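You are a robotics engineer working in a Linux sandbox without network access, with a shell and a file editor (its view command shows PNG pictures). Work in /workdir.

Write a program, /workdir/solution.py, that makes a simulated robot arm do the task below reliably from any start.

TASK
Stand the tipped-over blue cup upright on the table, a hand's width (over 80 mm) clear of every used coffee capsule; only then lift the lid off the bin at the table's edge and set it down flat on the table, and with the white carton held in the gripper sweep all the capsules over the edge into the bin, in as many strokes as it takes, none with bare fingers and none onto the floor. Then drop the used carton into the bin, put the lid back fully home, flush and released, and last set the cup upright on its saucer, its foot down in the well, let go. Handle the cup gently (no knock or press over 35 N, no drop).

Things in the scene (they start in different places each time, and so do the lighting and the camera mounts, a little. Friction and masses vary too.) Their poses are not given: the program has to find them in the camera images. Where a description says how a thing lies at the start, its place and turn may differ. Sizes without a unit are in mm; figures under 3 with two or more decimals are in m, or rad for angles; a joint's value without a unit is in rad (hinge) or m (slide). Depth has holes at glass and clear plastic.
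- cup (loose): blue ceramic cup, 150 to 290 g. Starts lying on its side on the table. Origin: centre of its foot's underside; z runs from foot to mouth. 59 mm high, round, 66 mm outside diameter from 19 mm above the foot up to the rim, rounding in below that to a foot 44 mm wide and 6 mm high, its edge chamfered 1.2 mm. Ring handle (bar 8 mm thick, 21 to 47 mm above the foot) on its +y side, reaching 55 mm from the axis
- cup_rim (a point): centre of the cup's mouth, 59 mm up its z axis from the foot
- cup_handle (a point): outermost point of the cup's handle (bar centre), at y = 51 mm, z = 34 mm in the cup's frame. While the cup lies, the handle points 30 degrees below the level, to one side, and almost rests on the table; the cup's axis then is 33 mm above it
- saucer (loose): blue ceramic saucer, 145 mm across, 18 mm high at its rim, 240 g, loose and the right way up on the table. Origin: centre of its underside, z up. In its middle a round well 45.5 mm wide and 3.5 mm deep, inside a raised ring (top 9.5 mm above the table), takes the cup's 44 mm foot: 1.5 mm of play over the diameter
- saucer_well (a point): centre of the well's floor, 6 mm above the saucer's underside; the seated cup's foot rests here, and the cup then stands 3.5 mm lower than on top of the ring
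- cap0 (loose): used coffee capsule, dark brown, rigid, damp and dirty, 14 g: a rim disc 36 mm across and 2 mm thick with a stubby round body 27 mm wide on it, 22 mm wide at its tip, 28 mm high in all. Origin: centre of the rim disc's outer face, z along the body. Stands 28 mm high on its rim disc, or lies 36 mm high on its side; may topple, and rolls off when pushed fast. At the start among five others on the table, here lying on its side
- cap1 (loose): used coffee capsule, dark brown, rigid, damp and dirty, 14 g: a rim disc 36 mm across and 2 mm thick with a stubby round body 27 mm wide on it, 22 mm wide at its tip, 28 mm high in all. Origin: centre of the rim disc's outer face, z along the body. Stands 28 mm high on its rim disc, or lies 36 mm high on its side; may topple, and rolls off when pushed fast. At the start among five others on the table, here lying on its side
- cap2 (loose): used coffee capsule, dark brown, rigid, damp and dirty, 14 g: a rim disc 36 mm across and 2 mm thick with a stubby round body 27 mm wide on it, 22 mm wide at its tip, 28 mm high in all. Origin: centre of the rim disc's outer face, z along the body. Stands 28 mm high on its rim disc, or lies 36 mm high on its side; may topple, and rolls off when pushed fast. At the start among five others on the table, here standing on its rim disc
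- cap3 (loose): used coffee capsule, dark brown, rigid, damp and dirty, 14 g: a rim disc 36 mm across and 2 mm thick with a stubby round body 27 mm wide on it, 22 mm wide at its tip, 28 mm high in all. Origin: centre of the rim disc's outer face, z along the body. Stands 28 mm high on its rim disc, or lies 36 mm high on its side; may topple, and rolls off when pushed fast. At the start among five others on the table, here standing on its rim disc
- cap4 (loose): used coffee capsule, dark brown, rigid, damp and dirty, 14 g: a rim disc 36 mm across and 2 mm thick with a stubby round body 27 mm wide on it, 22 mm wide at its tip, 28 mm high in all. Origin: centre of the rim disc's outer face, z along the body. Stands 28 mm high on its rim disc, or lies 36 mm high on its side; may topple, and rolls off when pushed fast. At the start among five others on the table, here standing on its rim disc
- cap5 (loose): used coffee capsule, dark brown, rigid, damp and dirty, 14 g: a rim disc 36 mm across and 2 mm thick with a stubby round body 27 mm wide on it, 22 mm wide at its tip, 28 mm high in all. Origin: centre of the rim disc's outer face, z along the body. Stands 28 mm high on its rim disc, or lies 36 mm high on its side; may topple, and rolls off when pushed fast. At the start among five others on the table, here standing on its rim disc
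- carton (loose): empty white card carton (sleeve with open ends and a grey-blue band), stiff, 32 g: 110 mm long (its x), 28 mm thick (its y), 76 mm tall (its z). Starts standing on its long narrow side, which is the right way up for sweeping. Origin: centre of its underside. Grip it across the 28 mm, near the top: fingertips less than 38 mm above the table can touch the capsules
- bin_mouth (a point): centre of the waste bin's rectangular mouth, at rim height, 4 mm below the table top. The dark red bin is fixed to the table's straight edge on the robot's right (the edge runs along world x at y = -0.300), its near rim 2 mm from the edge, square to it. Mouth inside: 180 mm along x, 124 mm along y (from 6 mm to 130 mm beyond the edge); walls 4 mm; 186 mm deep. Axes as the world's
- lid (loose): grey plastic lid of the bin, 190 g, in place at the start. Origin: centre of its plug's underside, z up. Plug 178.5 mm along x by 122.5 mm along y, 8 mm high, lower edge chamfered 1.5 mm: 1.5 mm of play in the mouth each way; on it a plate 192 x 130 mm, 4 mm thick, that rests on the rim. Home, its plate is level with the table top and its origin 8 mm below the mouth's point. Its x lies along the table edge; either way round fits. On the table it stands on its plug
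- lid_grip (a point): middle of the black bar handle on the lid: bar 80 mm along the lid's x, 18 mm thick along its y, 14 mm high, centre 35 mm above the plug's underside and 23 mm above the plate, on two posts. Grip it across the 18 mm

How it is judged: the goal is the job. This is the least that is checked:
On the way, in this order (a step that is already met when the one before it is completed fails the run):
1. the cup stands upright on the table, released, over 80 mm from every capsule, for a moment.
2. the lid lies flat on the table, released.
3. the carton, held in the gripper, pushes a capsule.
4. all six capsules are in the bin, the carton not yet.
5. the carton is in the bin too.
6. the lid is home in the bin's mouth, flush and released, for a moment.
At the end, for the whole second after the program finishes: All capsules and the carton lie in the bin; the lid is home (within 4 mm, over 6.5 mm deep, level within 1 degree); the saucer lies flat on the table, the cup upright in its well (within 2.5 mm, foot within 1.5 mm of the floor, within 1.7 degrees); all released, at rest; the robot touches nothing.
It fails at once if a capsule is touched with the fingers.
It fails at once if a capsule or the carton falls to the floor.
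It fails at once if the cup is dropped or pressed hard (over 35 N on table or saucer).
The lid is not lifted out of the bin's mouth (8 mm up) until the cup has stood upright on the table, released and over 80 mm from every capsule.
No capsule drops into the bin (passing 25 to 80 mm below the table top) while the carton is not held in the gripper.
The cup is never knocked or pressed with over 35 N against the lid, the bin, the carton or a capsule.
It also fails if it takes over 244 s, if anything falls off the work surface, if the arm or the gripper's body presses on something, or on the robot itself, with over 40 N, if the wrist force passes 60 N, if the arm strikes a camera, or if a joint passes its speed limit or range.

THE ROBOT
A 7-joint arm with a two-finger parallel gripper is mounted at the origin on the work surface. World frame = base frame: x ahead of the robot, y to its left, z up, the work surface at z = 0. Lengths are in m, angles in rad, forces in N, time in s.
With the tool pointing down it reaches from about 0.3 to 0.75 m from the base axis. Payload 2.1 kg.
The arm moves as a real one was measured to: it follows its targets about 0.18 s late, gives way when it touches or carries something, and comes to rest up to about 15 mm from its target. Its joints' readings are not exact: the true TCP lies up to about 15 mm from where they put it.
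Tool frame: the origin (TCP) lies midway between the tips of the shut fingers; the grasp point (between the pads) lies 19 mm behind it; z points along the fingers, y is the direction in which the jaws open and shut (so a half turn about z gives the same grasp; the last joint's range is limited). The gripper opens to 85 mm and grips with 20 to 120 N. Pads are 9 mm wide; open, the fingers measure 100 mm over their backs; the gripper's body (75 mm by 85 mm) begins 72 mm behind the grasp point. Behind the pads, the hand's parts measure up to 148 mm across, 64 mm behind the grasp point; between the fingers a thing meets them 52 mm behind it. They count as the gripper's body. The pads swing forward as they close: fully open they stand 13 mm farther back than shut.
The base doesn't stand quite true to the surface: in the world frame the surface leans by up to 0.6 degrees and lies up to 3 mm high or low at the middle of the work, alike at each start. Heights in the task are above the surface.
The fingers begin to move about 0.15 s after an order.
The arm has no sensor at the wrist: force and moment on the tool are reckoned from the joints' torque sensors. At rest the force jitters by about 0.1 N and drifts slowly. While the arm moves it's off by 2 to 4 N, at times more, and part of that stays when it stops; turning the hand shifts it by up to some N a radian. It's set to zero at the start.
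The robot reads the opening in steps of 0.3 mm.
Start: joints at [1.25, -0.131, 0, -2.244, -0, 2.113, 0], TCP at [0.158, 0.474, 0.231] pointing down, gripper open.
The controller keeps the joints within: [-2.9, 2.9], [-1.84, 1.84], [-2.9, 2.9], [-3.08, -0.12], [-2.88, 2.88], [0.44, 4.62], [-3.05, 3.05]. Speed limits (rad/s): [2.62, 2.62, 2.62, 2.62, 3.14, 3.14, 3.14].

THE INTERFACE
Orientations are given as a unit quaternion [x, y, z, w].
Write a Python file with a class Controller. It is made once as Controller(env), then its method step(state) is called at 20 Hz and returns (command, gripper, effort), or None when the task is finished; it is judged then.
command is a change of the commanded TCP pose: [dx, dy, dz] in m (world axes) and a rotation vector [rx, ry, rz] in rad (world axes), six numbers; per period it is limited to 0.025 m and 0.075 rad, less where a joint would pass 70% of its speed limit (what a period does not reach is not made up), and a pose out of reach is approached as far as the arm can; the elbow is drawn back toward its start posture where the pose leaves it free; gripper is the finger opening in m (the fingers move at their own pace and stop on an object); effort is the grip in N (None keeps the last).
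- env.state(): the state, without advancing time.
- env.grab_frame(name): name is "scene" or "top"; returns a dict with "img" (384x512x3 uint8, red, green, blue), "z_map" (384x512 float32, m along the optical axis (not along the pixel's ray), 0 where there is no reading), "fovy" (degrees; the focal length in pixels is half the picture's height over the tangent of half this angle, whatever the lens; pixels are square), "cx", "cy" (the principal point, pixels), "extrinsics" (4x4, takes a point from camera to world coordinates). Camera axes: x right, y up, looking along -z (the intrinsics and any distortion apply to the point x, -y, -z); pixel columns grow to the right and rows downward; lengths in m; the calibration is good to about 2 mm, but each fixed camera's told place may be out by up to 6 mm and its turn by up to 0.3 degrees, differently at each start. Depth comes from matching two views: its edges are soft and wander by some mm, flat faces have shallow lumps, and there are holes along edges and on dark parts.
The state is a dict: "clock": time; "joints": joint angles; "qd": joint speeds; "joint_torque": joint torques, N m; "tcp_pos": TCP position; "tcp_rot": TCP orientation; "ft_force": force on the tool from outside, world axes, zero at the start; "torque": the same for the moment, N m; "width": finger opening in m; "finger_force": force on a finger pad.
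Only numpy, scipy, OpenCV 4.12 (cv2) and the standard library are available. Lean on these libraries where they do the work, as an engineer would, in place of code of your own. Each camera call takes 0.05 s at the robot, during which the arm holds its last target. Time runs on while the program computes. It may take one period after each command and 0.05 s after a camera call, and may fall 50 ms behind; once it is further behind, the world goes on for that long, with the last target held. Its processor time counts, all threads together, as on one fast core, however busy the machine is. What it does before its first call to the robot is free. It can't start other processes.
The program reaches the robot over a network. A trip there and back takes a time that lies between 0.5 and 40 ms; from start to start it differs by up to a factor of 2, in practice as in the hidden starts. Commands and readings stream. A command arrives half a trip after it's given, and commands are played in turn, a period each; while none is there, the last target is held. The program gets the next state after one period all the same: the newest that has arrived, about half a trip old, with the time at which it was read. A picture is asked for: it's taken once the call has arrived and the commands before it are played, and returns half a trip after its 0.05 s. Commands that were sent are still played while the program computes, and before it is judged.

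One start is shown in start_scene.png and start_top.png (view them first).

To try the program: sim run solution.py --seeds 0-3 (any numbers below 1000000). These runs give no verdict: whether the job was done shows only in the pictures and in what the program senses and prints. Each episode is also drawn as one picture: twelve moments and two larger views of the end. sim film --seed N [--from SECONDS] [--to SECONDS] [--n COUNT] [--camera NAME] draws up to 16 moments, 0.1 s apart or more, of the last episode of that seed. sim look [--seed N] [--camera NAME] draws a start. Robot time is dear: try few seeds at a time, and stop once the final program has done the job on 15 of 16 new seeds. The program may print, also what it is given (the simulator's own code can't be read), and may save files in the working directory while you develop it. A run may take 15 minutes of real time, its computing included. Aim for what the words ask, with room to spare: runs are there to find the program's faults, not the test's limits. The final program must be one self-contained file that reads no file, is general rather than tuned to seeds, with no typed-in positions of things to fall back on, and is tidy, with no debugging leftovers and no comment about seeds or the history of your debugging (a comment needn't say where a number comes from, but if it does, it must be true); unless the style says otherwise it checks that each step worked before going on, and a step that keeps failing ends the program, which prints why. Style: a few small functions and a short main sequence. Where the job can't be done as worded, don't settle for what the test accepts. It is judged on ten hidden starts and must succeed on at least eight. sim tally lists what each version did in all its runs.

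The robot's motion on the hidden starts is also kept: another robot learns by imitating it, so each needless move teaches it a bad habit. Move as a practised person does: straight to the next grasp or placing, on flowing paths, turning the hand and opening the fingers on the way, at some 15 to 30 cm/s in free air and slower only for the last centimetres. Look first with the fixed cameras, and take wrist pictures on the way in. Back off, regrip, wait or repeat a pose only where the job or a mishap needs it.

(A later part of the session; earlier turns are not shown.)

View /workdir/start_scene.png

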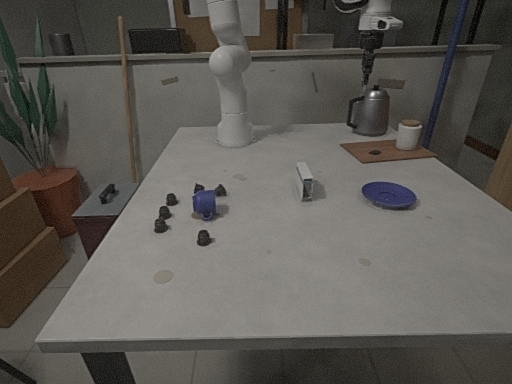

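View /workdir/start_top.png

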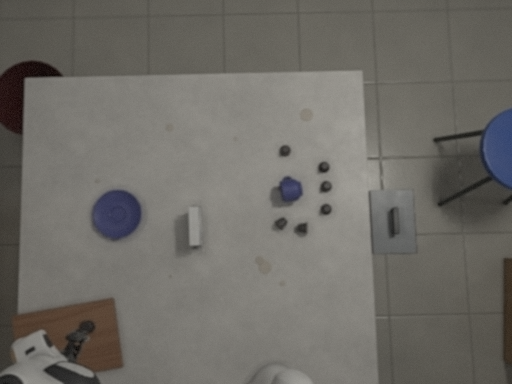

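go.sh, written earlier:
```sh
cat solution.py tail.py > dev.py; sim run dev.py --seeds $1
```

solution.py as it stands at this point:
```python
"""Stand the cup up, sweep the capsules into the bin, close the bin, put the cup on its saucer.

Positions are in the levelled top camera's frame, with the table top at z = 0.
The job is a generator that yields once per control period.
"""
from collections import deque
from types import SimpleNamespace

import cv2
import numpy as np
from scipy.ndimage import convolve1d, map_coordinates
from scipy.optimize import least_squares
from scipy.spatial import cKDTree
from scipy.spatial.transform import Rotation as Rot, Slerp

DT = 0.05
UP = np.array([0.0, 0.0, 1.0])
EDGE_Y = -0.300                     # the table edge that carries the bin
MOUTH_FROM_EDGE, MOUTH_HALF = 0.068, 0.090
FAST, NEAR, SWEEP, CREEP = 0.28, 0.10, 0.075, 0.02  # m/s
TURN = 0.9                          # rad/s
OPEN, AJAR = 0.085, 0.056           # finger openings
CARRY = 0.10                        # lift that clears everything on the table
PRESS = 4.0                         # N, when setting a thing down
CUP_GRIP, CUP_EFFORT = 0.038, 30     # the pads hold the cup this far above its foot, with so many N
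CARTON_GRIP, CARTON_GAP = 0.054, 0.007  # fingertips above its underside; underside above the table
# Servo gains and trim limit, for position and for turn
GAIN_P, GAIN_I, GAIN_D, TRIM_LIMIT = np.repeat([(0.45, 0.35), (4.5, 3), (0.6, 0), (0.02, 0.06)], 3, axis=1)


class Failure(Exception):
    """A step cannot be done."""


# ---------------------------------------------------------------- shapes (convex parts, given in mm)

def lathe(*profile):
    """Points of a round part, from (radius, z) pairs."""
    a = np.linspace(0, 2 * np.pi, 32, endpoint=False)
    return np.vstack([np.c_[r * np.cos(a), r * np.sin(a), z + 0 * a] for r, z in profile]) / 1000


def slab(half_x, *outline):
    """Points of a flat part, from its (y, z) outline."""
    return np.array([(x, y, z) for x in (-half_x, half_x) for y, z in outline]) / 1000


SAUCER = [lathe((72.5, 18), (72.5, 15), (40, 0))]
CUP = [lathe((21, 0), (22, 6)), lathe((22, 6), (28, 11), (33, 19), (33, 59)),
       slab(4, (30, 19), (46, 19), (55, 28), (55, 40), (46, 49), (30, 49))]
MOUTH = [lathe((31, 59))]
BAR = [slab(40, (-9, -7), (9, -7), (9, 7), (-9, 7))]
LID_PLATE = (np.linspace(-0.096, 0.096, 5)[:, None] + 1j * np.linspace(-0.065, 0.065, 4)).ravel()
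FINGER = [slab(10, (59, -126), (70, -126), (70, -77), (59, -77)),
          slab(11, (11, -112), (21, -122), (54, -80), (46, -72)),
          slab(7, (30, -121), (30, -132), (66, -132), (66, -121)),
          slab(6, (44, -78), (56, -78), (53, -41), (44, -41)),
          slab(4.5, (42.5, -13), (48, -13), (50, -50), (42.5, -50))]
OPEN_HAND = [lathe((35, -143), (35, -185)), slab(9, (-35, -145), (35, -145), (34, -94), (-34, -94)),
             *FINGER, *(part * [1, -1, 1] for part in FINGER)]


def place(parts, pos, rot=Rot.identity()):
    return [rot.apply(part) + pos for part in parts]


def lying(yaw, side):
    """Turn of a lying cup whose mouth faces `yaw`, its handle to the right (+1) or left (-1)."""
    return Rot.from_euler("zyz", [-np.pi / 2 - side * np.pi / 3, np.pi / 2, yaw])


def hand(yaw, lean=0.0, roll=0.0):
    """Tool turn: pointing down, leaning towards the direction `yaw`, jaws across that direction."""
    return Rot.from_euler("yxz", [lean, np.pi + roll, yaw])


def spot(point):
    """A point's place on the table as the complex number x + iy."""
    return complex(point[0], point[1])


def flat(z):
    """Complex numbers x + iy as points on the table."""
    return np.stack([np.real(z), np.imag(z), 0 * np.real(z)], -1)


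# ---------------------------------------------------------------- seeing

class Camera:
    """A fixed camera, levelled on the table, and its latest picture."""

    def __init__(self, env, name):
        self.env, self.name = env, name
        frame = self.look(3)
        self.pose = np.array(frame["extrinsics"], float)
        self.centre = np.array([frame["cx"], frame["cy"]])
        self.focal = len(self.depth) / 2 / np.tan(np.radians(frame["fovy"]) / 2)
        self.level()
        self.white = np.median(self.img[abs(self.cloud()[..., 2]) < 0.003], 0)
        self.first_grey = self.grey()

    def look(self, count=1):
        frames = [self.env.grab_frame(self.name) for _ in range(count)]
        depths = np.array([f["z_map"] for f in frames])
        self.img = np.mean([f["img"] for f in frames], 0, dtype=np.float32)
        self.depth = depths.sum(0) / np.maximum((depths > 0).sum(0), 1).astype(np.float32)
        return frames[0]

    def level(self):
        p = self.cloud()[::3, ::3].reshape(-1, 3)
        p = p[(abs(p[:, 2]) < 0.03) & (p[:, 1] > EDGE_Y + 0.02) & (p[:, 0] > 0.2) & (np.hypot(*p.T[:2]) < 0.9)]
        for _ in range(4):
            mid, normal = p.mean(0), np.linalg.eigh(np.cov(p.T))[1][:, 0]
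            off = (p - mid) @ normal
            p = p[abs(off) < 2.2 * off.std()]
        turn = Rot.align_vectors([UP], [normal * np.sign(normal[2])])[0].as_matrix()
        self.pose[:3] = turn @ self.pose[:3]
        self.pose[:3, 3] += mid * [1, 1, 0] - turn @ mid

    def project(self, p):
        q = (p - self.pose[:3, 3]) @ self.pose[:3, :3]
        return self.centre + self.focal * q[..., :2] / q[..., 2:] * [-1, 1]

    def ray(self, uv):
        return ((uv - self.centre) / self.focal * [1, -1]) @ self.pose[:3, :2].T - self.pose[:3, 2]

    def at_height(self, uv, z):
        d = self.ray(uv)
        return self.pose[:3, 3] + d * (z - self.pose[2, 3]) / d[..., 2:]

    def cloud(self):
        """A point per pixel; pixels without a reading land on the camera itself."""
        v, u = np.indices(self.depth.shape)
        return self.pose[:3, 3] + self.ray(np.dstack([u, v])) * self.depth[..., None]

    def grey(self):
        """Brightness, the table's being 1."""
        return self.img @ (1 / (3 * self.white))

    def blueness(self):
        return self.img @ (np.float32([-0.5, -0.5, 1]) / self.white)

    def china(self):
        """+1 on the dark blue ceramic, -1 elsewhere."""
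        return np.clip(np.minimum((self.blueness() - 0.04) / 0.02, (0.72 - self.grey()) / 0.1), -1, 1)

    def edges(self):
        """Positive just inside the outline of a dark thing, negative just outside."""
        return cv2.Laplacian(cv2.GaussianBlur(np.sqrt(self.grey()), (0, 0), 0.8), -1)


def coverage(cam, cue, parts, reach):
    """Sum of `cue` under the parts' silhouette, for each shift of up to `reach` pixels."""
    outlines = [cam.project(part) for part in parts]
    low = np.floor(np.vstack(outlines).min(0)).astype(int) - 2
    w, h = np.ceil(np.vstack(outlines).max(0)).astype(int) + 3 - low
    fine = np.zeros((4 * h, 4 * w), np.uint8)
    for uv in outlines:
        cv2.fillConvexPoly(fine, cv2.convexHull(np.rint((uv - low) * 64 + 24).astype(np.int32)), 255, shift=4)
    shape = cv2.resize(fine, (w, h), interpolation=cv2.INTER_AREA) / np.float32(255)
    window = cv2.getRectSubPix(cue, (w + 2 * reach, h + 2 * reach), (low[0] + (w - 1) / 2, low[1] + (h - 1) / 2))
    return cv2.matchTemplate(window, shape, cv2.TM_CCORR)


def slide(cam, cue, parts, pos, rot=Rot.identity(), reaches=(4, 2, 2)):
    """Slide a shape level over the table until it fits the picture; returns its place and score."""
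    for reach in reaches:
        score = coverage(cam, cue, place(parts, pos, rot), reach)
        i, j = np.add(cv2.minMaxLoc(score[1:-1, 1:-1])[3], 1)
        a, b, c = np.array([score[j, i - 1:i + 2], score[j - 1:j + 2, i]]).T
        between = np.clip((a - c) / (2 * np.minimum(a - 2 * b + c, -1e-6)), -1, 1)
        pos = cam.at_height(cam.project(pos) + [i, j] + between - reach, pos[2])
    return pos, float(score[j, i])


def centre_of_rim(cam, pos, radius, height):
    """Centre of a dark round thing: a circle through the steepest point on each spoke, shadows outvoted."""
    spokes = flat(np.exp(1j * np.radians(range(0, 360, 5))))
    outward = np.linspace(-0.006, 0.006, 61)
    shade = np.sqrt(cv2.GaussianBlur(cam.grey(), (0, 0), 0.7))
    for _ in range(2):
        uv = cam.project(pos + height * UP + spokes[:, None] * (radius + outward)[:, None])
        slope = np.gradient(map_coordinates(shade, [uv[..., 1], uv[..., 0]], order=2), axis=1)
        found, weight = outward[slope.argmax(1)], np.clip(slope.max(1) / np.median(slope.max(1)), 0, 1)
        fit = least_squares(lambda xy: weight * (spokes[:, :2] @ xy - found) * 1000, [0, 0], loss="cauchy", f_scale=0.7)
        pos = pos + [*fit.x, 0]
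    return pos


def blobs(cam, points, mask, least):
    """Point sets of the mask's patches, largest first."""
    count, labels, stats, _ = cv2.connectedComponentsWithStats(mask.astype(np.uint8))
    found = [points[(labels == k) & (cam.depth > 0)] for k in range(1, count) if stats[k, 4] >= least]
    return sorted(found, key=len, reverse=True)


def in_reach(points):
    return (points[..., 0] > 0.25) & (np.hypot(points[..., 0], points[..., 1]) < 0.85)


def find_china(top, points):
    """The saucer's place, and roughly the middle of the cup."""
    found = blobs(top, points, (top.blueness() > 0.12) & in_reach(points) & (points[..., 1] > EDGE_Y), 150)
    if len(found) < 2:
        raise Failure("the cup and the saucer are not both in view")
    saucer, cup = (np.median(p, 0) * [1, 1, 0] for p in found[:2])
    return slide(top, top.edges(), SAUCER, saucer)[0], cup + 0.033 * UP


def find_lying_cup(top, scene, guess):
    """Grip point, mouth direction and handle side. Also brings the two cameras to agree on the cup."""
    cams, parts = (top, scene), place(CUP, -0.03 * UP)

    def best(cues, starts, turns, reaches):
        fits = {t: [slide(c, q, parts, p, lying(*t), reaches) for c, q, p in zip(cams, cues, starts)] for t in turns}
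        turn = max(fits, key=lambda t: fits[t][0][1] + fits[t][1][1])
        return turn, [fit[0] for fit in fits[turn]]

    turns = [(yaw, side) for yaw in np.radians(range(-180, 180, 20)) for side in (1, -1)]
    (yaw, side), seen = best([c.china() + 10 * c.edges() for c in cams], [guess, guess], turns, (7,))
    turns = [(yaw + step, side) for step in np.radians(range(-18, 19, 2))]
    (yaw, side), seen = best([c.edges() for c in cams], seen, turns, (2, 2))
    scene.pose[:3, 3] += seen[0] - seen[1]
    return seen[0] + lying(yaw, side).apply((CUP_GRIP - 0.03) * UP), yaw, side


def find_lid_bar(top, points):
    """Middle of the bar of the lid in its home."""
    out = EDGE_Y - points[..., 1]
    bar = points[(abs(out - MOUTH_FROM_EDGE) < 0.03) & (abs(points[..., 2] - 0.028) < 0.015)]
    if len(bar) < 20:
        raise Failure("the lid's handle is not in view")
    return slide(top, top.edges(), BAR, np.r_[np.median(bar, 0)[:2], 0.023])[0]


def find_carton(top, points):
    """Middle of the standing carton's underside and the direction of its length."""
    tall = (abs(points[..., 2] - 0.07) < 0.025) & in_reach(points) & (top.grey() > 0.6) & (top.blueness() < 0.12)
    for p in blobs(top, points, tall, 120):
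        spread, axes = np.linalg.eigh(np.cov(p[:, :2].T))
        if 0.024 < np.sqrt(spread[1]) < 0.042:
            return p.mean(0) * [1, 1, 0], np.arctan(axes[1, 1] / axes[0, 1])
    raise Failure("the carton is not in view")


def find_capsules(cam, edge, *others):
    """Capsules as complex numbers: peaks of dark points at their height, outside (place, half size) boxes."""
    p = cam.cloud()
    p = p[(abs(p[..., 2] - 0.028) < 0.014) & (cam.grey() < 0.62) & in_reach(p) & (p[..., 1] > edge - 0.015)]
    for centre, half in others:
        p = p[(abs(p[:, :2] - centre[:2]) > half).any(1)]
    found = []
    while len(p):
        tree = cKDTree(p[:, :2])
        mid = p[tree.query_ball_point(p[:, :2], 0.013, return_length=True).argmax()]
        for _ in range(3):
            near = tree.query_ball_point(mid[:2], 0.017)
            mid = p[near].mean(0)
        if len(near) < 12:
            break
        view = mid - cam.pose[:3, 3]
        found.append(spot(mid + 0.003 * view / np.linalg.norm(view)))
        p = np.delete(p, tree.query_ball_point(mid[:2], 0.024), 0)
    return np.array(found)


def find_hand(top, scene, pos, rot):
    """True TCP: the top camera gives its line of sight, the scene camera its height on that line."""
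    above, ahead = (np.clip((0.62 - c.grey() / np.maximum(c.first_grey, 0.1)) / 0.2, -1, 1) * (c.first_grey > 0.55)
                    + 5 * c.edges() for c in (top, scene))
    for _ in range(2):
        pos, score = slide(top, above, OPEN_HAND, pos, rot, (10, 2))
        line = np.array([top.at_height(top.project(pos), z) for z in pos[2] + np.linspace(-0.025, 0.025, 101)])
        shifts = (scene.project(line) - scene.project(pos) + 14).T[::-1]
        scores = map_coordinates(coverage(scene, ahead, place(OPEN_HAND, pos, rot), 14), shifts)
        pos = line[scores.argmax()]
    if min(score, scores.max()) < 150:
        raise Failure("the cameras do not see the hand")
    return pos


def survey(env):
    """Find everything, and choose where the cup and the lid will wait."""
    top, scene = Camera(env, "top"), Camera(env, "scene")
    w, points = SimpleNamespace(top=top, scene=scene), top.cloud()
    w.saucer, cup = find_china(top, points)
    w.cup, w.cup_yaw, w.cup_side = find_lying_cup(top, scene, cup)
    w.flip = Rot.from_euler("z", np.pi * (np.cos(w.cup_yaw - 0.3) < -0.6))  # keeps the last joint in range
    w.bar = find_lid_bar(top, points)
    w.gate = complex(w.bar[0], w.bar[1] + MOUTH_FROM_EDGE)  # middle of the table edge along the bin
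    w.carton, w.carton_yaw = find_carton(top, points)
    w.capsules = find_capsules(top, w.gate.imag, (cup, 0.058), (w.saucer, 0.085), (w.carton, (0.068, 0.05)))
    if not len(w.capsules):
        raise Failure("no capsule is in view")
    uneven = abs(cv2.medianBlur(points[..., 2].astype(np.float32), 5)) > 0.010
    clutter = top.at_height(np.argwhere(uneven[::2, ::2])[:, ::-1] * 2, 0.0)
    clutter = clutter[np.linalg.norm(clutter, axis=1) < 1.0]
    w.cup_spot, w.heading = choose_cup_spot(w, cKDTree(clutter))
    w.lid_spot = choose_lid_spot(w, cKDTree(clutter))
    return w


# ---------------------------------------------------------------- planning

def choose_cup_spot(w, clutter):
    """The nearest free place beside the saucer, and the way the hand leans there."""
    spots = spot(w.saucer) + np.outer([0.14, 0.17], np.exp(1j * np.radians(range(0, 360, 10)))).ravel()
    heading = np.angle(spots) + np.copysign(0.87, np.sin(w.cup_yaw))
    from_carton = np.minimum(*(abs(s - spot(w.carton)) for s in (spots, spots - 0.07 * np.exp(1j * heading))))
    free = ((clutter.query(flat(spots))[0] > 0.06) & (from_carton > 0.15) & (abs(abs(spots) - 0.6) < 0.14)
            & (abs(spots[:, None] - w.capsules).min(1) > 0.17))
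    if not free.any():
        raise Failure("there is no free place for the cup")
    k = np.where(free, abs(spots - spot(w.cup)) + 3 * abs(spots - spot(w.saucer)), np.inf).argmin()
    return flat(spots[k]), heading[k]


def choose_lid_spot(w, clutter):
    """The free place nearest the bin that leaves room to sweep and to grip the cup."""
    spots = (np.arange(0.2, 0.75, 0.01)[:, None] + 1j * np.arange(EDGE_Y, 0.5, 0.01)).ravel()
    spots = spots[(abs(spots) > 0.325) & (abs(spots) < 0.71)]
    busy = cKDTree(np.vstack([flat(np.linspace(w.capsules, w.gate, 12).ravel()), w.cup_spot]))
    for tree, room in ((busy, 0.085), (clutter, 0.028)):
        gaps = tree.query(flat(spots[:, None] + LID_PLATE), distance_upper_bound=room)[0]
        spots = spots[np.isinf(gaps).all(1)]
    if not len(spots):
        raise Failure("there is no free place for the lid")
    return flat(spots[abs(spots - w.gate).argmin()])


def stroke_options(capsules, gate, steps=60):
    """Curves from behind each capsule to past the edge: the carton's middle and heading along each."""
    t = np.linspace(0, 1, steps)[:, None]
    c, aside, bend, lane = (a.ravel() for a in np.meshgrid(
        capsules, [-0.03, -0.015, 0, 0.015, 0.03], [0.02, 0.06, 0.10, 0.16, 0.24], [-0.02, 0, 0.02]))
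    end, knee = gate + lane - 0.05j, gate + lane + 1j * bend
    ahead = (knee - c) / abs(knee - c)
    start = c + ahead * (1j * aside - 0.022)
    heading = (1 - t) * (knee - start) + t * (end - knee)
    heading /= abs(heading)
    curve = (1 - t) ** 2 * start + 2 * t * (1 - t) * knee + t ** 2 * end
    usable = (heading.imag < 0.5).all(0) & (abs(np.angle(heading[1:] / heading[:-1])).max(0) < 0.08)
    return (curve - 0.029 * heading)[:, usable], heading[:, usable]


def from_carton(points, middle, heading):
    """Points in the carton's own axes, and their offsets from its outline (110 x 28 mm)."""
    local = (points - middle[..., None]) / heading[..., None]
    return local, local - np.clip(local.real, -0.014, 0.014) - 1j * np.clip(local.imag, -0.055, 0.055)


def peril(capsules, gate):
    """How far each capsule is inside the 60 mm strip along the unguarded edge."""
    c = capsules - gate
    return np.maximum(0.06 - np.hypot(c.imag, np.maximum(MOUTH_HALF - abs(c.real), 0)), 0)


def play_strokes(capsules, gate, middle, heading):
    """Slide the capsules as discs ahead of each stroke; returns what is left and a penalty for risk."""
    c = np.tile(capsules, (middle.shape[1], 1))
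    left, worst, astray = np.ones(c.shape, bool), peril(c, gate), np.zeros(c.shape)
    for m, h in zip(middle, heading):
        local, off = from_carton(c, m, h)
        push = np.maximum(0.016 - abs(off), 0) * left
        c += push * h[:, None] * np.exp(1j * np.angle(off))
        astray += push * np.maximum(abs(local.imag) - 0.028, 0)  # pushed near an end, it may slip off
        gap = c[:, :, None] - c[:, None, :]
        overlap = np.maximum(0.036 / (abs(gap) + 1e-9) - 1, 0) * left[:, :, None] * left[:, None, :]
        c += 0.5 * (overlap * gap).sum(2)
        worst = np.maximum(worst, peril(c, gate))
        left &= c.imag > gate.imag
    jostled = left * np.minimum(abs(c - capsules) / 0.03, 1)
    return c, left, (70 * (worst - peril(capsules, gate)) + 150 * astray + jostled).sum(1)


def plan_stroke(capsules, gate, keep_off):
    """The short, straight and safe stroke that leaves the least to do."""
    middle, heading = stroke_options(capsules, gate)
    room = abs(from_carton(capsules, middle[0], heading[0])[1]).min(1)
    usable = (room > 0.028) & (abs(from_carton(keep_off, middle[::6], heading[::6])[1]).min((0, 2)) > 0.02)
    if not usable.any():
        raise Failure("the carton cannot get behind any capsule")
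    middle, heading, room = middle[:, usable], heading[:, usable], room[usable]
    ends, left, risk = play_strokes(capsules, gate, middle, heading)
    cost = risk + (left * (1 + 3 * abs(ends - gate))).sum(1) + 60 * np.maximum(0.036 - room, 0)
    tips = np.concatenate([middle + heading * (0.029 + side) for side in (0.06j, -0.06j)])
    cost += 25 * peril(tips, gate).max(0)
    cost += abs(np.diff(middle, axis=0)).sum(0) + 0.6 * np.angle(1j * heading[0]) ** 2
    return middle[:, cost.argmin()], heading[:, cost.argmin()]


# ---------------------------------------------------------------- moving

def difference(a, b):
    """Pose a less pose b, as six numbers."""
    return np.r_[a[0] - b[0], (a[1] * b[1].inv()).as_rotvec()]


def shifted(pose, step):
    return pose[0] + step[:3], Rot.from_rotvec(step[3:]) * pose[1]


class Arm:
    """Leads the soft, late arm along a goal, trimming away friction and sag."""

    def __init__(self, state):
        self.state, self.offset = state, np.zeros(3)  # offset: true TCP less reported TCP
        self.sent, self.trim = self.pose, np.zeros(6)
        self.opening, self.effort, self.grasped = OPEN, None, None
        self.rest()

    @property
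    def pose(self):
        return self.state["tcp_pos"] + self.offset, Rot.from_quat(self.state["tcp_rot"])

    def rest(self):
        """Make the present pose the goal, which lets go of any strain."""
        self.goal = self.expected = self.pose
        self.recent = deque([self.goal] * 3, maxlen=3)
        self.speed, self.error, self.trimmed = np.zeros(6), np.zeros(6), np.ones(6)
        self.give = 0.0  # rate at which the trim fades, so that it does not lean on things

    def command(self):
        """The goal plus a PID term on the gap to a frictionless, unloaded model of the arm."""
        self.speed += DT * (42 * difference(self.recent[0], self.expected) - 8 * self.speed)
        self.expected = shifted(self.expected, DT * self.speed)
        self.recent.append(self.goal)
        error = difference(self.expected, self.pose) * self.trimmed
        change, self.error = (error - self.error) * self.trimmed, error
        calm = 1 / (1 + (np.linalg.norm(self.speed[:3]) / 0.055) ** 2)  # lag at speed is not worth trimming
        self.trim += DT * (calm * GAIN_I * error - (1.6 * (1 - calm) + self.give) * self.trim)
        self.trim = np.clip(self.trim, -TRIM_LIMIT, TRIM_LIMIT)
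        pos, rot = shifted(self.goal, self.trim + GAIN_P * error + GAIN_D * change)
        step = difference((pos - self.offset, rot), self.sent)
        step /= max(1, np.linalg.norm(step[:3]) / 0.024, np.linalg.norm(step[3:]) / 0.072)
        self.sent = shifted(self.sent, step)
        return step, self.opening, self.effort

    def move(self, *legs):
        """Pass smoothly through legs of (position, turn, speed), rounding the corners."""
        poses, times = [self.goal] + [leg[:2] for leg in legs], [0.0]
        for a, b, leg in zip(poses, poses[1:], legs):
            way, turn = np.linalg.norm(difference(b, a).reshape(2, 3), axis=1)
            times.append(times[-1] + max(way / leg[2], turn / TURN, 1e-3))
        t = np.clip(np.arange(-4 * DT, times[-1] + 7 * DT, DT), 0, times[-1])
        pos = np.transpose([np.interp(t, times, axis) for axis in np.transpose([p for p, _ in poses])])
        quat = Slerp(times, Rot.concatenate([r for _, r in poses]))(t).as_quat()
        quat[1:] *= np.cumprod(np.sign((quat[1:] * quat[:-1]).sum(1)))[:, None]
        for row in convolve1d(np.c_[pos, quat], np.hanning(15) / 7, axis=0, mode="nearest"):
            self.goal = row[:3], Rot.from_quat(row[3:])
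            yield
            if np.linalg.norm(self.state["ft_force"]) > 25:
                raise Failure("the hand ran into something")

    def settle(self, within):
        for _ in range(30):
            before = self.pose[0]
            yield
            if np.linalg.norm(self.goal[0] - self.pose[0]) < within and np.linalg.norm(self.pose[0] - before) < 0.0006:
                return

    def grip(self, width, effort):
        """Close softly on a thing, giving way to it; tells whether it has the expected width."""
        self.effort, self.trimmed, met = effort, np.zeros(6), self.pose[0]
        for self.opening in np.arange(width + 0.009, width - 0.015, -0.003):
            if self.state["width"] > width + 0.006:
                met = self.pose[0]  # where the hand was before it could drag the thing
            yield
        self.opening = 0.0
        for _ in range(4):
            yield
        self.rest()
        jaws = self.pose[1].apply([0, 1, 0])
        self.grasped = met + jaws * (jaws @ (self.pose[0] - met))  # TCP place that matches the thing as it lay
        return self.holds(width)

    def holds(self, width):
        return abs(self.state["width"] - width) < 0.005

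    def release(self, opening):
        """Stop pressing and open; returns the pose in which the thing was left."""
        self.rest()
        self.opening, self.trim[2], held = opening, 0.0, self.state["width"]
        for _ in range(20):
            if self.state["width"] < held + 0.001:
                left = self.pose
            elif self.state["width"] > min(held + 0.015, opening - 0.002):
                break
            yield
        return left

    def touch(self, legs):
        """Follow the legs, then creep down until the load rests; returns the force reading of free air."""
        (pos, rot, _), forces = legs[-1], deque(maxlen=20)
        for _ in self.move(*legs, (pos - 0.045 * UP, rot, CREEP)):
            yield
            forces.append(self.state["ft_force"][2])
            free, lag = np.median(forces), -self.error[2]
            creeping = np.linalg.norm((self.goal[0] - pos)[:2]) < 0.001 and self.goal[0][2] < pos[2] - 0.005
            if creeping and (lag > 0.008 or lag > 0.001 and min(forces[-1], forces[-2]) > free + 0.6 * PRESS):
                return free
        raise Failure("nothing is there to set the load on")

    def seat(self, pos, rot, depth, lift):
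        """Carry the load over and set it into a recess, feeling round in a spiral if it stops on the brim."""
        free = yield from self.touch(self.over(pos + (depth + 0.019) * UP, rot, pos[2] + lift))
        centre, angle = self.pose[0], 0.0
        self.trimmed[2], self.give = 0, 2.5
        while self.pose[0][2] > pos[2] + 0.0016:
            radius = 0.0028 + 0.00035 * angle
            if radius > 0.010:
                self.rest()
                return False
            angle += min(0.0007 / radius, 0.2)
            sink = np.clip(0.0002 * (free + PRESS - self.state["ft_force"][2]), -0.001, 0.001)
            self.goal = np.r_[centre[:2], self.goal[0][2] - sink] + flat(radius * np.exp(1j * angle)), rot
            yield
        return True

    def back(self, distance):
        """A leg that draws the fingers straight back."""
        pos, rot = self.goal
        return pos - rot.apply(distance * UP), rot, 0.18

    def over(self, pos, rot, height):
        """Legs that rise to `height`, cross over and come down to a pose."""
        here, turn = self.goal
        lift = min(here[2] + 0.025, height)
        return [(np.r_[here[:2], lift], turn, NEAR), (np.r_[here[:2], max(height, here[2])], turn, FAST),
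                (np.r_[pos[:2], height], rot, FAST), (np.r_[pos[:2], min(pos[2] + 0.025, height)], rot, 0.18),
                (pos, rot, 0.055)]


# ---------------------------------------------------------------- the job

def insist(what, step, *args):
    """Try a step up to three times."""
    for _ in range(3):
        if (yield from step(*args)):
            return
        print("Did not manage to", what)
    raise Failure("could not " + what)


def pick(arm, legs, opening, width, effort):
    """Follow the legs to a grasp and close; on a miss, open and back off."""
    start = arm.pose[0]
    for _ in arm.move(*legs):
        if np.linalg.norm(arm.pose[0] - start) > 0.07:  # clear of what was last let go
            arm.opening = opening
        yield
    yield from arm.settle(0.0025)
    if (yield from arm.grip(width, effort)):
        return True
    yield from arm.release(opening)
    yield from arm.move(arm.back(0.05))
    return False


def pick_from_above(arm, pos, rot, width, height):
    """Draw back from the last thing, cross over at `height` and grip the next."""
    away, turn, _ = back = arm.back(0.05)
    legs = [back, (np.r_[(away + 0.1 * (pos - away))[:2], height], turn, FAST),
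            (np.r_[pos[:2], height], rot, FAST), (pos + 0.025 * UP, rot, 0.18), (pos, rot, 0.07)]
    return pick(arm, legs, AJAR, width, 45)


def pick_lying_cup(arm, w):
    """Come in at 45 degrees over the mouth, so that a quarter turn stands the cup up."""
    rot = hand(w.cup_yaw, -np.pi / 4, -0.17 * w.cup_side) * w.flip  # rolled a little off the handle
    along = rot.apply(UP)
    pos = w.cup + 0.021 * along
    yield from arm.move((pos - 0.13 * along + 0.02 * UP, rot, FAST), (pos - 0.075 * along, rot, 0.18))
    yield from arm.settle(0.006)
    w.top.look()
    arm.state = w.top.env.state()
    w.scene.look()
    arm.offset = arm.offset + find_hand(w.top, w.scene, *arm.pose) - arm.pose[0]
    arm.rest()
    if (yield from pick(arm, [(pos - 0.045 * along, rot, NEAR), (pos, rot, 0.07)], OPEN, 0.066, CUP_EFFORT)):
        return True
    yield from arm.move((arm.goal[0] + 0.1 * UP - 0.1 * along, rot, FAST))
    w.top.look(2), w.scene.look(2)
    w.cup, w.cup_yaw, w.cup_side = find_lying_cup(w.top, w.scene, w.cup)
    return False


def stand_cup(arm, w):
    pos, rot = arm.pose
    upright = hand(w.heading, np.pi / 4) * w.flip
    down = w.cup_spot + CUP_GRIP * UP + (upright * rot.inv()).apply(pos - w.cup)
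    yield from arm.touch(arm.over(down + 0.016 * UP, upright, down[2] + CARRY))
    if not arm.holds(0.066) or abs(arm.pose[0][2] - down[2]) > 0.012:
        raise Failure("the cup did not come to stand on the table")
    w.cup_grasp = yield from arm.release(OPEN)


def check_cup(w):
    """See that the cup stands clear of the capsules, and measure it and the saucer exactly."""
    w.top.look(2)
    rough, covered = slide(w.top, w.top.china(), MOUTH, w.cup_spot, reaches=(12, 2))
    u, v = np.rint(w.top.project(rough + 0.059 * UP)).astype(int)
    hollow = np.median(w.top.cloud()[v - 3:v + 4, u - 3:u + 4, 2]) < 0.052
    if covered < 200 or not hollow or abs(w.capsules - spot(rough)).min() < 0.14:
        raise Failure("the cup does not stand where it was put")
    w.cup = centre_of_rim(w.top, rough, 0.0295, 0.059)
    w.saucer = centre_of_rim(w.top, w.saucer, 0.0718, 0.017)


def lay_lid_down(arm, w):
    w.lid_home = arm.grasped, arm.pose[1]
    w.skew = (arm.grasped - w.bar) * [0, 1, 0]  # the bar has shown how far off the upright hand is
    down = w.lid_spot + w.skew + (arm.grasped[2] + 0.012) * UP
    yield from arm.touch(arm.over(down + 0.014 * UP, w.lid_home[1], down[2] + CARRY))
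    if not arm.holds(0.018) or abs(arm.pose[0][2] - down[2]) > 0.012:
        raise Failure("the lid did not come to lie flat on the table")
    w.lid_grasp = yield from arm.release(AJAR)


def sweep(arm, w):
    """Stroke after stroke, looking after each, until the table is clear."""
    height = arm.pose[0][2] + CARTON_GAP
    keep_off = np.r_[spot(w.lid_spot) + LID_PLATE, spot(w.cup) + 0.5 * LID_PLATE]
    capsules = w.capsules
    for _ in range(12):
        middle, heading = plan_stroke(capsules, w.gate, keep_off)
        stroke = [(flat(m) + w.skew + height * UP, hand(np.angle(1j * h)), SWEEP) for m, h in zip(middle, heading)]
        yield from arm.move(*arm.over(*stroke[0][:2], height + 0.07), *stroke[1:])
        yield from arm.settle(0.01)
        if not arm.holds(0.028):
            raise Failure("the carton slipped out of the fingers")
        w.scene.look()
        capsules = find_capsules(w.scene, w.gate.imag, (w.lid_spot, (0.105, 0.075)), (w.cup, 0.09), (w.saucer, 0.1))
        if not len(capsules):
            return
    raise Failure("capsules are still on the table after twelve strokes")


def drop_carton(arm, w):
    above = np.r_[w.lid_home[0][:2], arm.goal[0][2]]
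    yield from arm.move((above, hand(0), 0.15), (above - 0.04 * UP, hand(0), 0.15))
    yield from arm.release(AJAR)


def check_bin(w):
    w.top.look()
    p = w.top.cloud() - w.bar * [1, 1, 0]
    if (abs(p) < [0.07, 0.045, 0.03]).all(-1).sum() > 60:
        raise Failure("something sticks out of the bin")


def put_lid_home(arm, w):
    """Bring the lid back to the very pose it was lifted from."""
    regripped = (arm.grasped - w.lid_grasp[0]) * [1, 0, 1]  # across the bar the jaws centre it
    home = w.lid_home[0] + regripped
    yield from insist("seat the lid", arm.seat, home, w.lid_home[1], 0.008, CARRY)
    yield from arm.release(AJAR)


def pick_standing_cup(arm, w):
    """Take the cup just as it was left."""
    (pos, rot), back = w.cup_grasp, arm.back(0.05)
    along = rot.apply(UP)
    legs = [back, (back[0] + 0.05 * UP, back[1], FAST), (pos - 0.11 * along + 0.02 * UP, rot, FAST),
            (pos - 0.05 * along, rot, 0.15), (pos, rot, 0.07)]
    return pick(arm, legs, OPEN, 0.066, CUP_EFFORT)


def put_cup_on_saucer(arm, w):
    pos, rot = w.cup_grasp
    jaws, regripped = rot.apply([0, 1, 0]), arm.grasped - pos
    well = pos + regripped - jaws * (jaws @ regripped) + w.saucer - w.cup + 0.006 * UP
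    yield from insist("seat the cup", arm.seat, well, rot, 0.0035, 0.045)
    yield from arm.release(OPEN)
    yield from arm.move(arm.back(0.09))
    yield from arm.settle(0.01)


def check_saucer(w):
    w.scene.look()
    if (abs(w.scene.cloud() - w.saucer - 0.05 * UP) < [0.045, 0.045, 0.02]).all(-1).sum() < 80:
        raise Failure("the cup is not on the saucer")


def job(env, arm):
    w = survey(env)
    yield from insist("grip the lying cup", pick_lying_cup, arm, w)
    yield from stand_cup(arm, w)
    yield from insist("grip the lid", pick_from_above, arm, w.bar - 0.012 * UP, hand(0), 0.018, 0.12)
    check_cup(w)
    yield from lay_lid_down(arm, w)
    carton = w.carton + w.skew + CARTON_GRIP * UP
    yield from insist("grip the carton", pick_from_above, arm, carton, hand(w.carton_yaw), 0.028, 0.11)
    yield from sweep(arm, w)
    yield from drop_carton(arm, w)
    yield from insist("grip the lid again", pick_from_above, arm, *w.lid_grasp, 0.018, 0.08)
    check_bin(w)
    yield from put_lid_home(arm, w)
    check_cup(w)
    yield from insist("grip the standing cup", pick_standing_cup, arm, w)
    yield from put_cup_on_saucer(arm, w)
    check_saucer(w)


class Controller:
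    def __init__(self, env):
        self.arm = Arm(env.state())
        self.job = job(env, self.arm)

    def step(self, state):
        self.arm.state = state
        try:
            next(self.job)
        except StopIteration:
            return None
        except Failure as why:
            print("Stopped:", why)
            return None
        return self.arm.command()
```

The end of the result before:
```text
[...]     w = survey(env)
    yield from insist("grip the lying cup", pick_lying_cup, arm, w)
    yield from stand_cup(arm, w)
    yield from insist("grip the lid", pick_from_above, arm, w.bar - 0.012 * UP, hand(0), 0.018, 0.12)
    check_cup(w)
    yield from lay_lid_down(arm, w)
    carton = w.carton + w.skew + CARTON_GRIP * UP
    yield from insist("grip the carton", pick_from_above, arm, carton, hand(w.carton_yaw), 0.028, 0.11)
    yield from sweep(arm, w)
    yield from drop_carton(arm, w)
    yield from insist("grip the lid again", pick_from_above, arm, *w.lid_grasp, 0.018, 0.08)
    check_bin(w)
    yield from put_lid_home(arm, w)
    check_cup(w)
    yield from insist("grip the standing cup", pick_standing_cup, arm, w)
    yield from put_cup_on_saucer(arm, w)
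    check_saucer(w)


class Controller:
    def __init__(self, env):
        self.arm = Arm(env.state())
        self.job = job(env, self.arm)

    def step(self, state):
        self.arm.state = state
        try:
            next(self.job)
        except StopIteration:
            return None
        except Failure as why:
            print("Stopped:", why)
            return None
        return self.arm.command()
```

```bash
cd /workdir; python3 - <<'E'
s=open('solution.py').read()
def rep(a,b):
    global s
    assert a in s,a
    s=s.replace(a,b)
def between(a,b,new):
    global s
    i=s.index(a);j=s.index(b,i);s=s[:i]+new+s[j:]
between("        (pos, rot, _), forces =","        raise Failure(\"nothing is there",'''        (pos, rot, _), forces = legs[-1], deque(maxlen=20)
        for _ in self.move(*legs, (pos - 0.045 * UP, rot, CREEP)):
            height = self.pose[0][2]
            yield
            forces.append(self.state["ft_force"][2])
            if np.linalg.norm((self.goal[0] - pos)[:2]) < 0.001 and self.goal[0][2] < pos[2] - 0.005:
                free, lag = np.median(forces), -self.error[2]
                stalled = lag > 0.001 and height - self.pose[0][2] < 0.5 * CREEP * DT
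                if stalled and (lag > 0.008 or min(forces[-1], forces[-2]) > free + 0.6 * PRESS):
                    return free
''')
between("EDGE_Y = ","# Servo gains",'''EDGE_Y = -0.300                     # the table edge that carries the bin
MOUTH_FROM_EDGE, MOUTH_HALF = 0.068, 0.090          # the bin's mouth: its middle, half its length
FAST, NEAR, SWEEP, CREEP = 0.28, 0.10, 0.075, 0.02  # m/s
TURN = 0.9                          # rad/s
OPEN, AJAR = 0.085, 0.056           # finger openings
CARRY = 0.10                        # lift that clears everything on the table
PRESS = 4.0                         # N, when setting a thing down
CUP_EFFORT = 30                     # N
CUP_GRIP = 0.038                    # height of the pads above the cup's foot
CARTON_GRIP = 0.054                 # height of the fingertips above the carton's underside
CARTON_GAP = 0.007                  # height of its underside while sweeping
''')
rep("MOUTH = [lathe","CUP_MOUTH = [lathe");rep("china(), MOUTH,","china(), CUP_MOUTH,")
rep('''        fit = least_squares(lambda xy: weight * (spokes[:, :2] @ xy - found) * 1000, [0, 0], loss="cauchy", f_scale=0.7)
''','''        fit = least_squares(lambda xy: weight * (spokes[:, :2] @ xy - found) / 0.0007, [0, 0], loss="cauchy")
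''')
rep("    w.top.look(2), w.scene.look(2)\n","    w.top.look(2)\n    w.scene.look(2)\n")
rep('''        for self.opening in np.arange(width + 0.009, width - 0.015, -0.003):
''','''        for opening in np.arange(width + 0.009, width - 0.015, -0.003):
            self.opening = opening
''')
rep('''    def settle(self, within):
''','''    def settle(self, within):
        """Wait, for 1.5 s at most, until the hand rests near its goal."""
''')
rep('''        self.opening, self.trim[2], held = opening, 0.0, self.state["width"]
        for _ in range(20):''','''        self.opening, self.trim[2], held, left = opening, 0.0, self.state["width"], self.pose
        for _ in range(20):''')
open('solution.py','w').write(s)
E
cp tail.py tail0.py; cat >> tail.py <<'E'
_put=put_cup_on_saucer
def put_cup_on_saucer(arm,w):
    e=.0045*np.exp(1j*(w.saucer[0]*1e5%6.28)); print('inject',np.round(e*1e3,1)); w.saucer=w.saucer+flat(e)
    yield from _put(arm,w)
E
time sh go.sh 1,3,7,8; cp tail0.py tail.py
```

```text
seed 1: stopped at 73.22 s: the program stopped with an error, or used up its computing time (73.22 s, 0.14 s of it while the program computed)
  peaks (forces smoothed over 0.04 s; joint_speed as a share of its limit): {'wrist_N': 7.49, 'joint_speed': 0.42}
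  printed:
    Traceback (most recent call last):
      File "/workdir/dev.py", line 767, in step
        print(k,'touch %.1f end %.1f search %.2fs'%((T[-1]['pos'][2]-h)*1e3,(L[-1]['pos'][2]-h)*1e3,(len(L)-len(T))*.05),'xyerr',np.round(T[-1]['err'][:2]*1e3,1),'moved',np.round((L[-1]['pos']-T[-1]['pos'])[:2]*1e3,1))
                                                     ~^^^^
    IndexError: list index out of range
    inject (-0+4.5j)
    tag 220367359 strokes [6, 3, 1] off [-11.   12.2   2. ]
    put_lid_home touch 0.8 end 0.8 search 0.00s xyerr [ 0.3 -0.9] moved [0. 0.]
seed 3: stopped at 66.72 s: the program stopped with an error, or used up its computing time (66.72 s, 0.17 s of it while the program computed)
  peaks (forces smoothed over 0.04 s; joint_speed as a share of its limit): {'wrist_N': 5.29, 'joint_speed': 0.41}
  printed:
    Traceback (most recent call last):
      File "/workdir/dev.py", line 767, in step
        print(k,'touch %.1f end %.1f search %.2fs'%((T[-1]['pos'][2]-h)*1e3,(L[-1]['pos'][2]-h)*1e3,(len(L)-len(T))*.05),'xyerr',np.round(T[-1]['err'][:2]*1e3,1),'moved',np.round((L[-1]['pos']-T[-1]['pos'])[:2]*1e3,1))
                                                     ~^^^^
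    IndexError: list index out of range
    inject (2.5+3.8j)
    tag 220321292 strokes [6, 3, 1] off [-6.3 -1.3  1.5]
    put_lid_home touch 0.7 end 0.7 search 0.00s xyerr [ 0.3 -0.6] moved [0. 0.]
seed 7: stopped at 71.52 s: the program stopped with an error, or used up its computing time (71.52 s, 0.14 s of it while the program computed)
  peaks (forces smoothed over 0.04 s; joint_speed as a share of its limit): {'wrist_N': 7.63, 'joint_speed': 0.44}
  printed:
    Traceback (most recent call last):
      File "/workdir/dev.py", line 767, in step
        print(k,'touch %.1f end %.1f search %.2fs'%((T[-1]['pos'][2]-h)*1e3,(L[-1]['pos'][2]-h)*1e3,(len(L)-len(T))*.05),'xyerr',np.round(T[-1]['err'][:2]*1e3,1),'moved',np.round((L[-1]['pos']-T[-1]['pos'])[:2]*1e3,1))
                                                     ~^^^^
    IndexError: list index out of range
    inject (3.6+2.7j)
    tag 220351285 strokes [6, 3, 1] off [-6.9  2.2  1. ]
    put_lid_home touch 0.8 end 0.8 search 0.00s xyerr [0.1 0. ] moved [0. 0.]
seed 8: stopped at 80.98 s: the program stopped with an error, or used up its computing time (80.98 s, 0.12 s of it while the program computed)
  peaks (forces smoothed over 0.04 s; joint_speed as a share of its limit): {'wrist_N': 7.52, 'joint_speed': 0.43}
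  printed:
    Traceback (most recent call last):
      File "/workdir/dev.py", line 767, in step
        print(k,'touch %.1f end %.1f search %.2fs'%((T[-1]['pos'][2]-h)*1e3,(L[-1]['pos'][2]-h)*1e3,(len(L)-len(T))*.05),'xyerr',np.round(T[-1]['err'][:2]*1e3,1),'moved',np.round((L[-1]['pos']-T[-1]['pos'])[:2]*1e3,1))
                                                     ~^^^^
    IndexError: list index out of range
    inject (-3.7+2.5j)
    tag 220408040 strokes [6, 3, 1, 1] off [-5.8 -0.6  1.5]
    put_lid_home touch 0.7 end 0.7 search 0.00s xyerr [-0.1 -1.2] moved [0. 0.]
seed 1 drawn, picture: /workdir/pics/film_30_1.png
seed 3 drawn, picture: /workdir/pics/film_30_3.png
seed 7 drawn, picture: /workdir/pics/film_30_7.png
seed 8 drawn, picture: /workdir/pics/film_30_8.png
4 run

real	7m16.894s
user	0m0.095s
sys	0m0.061s
```

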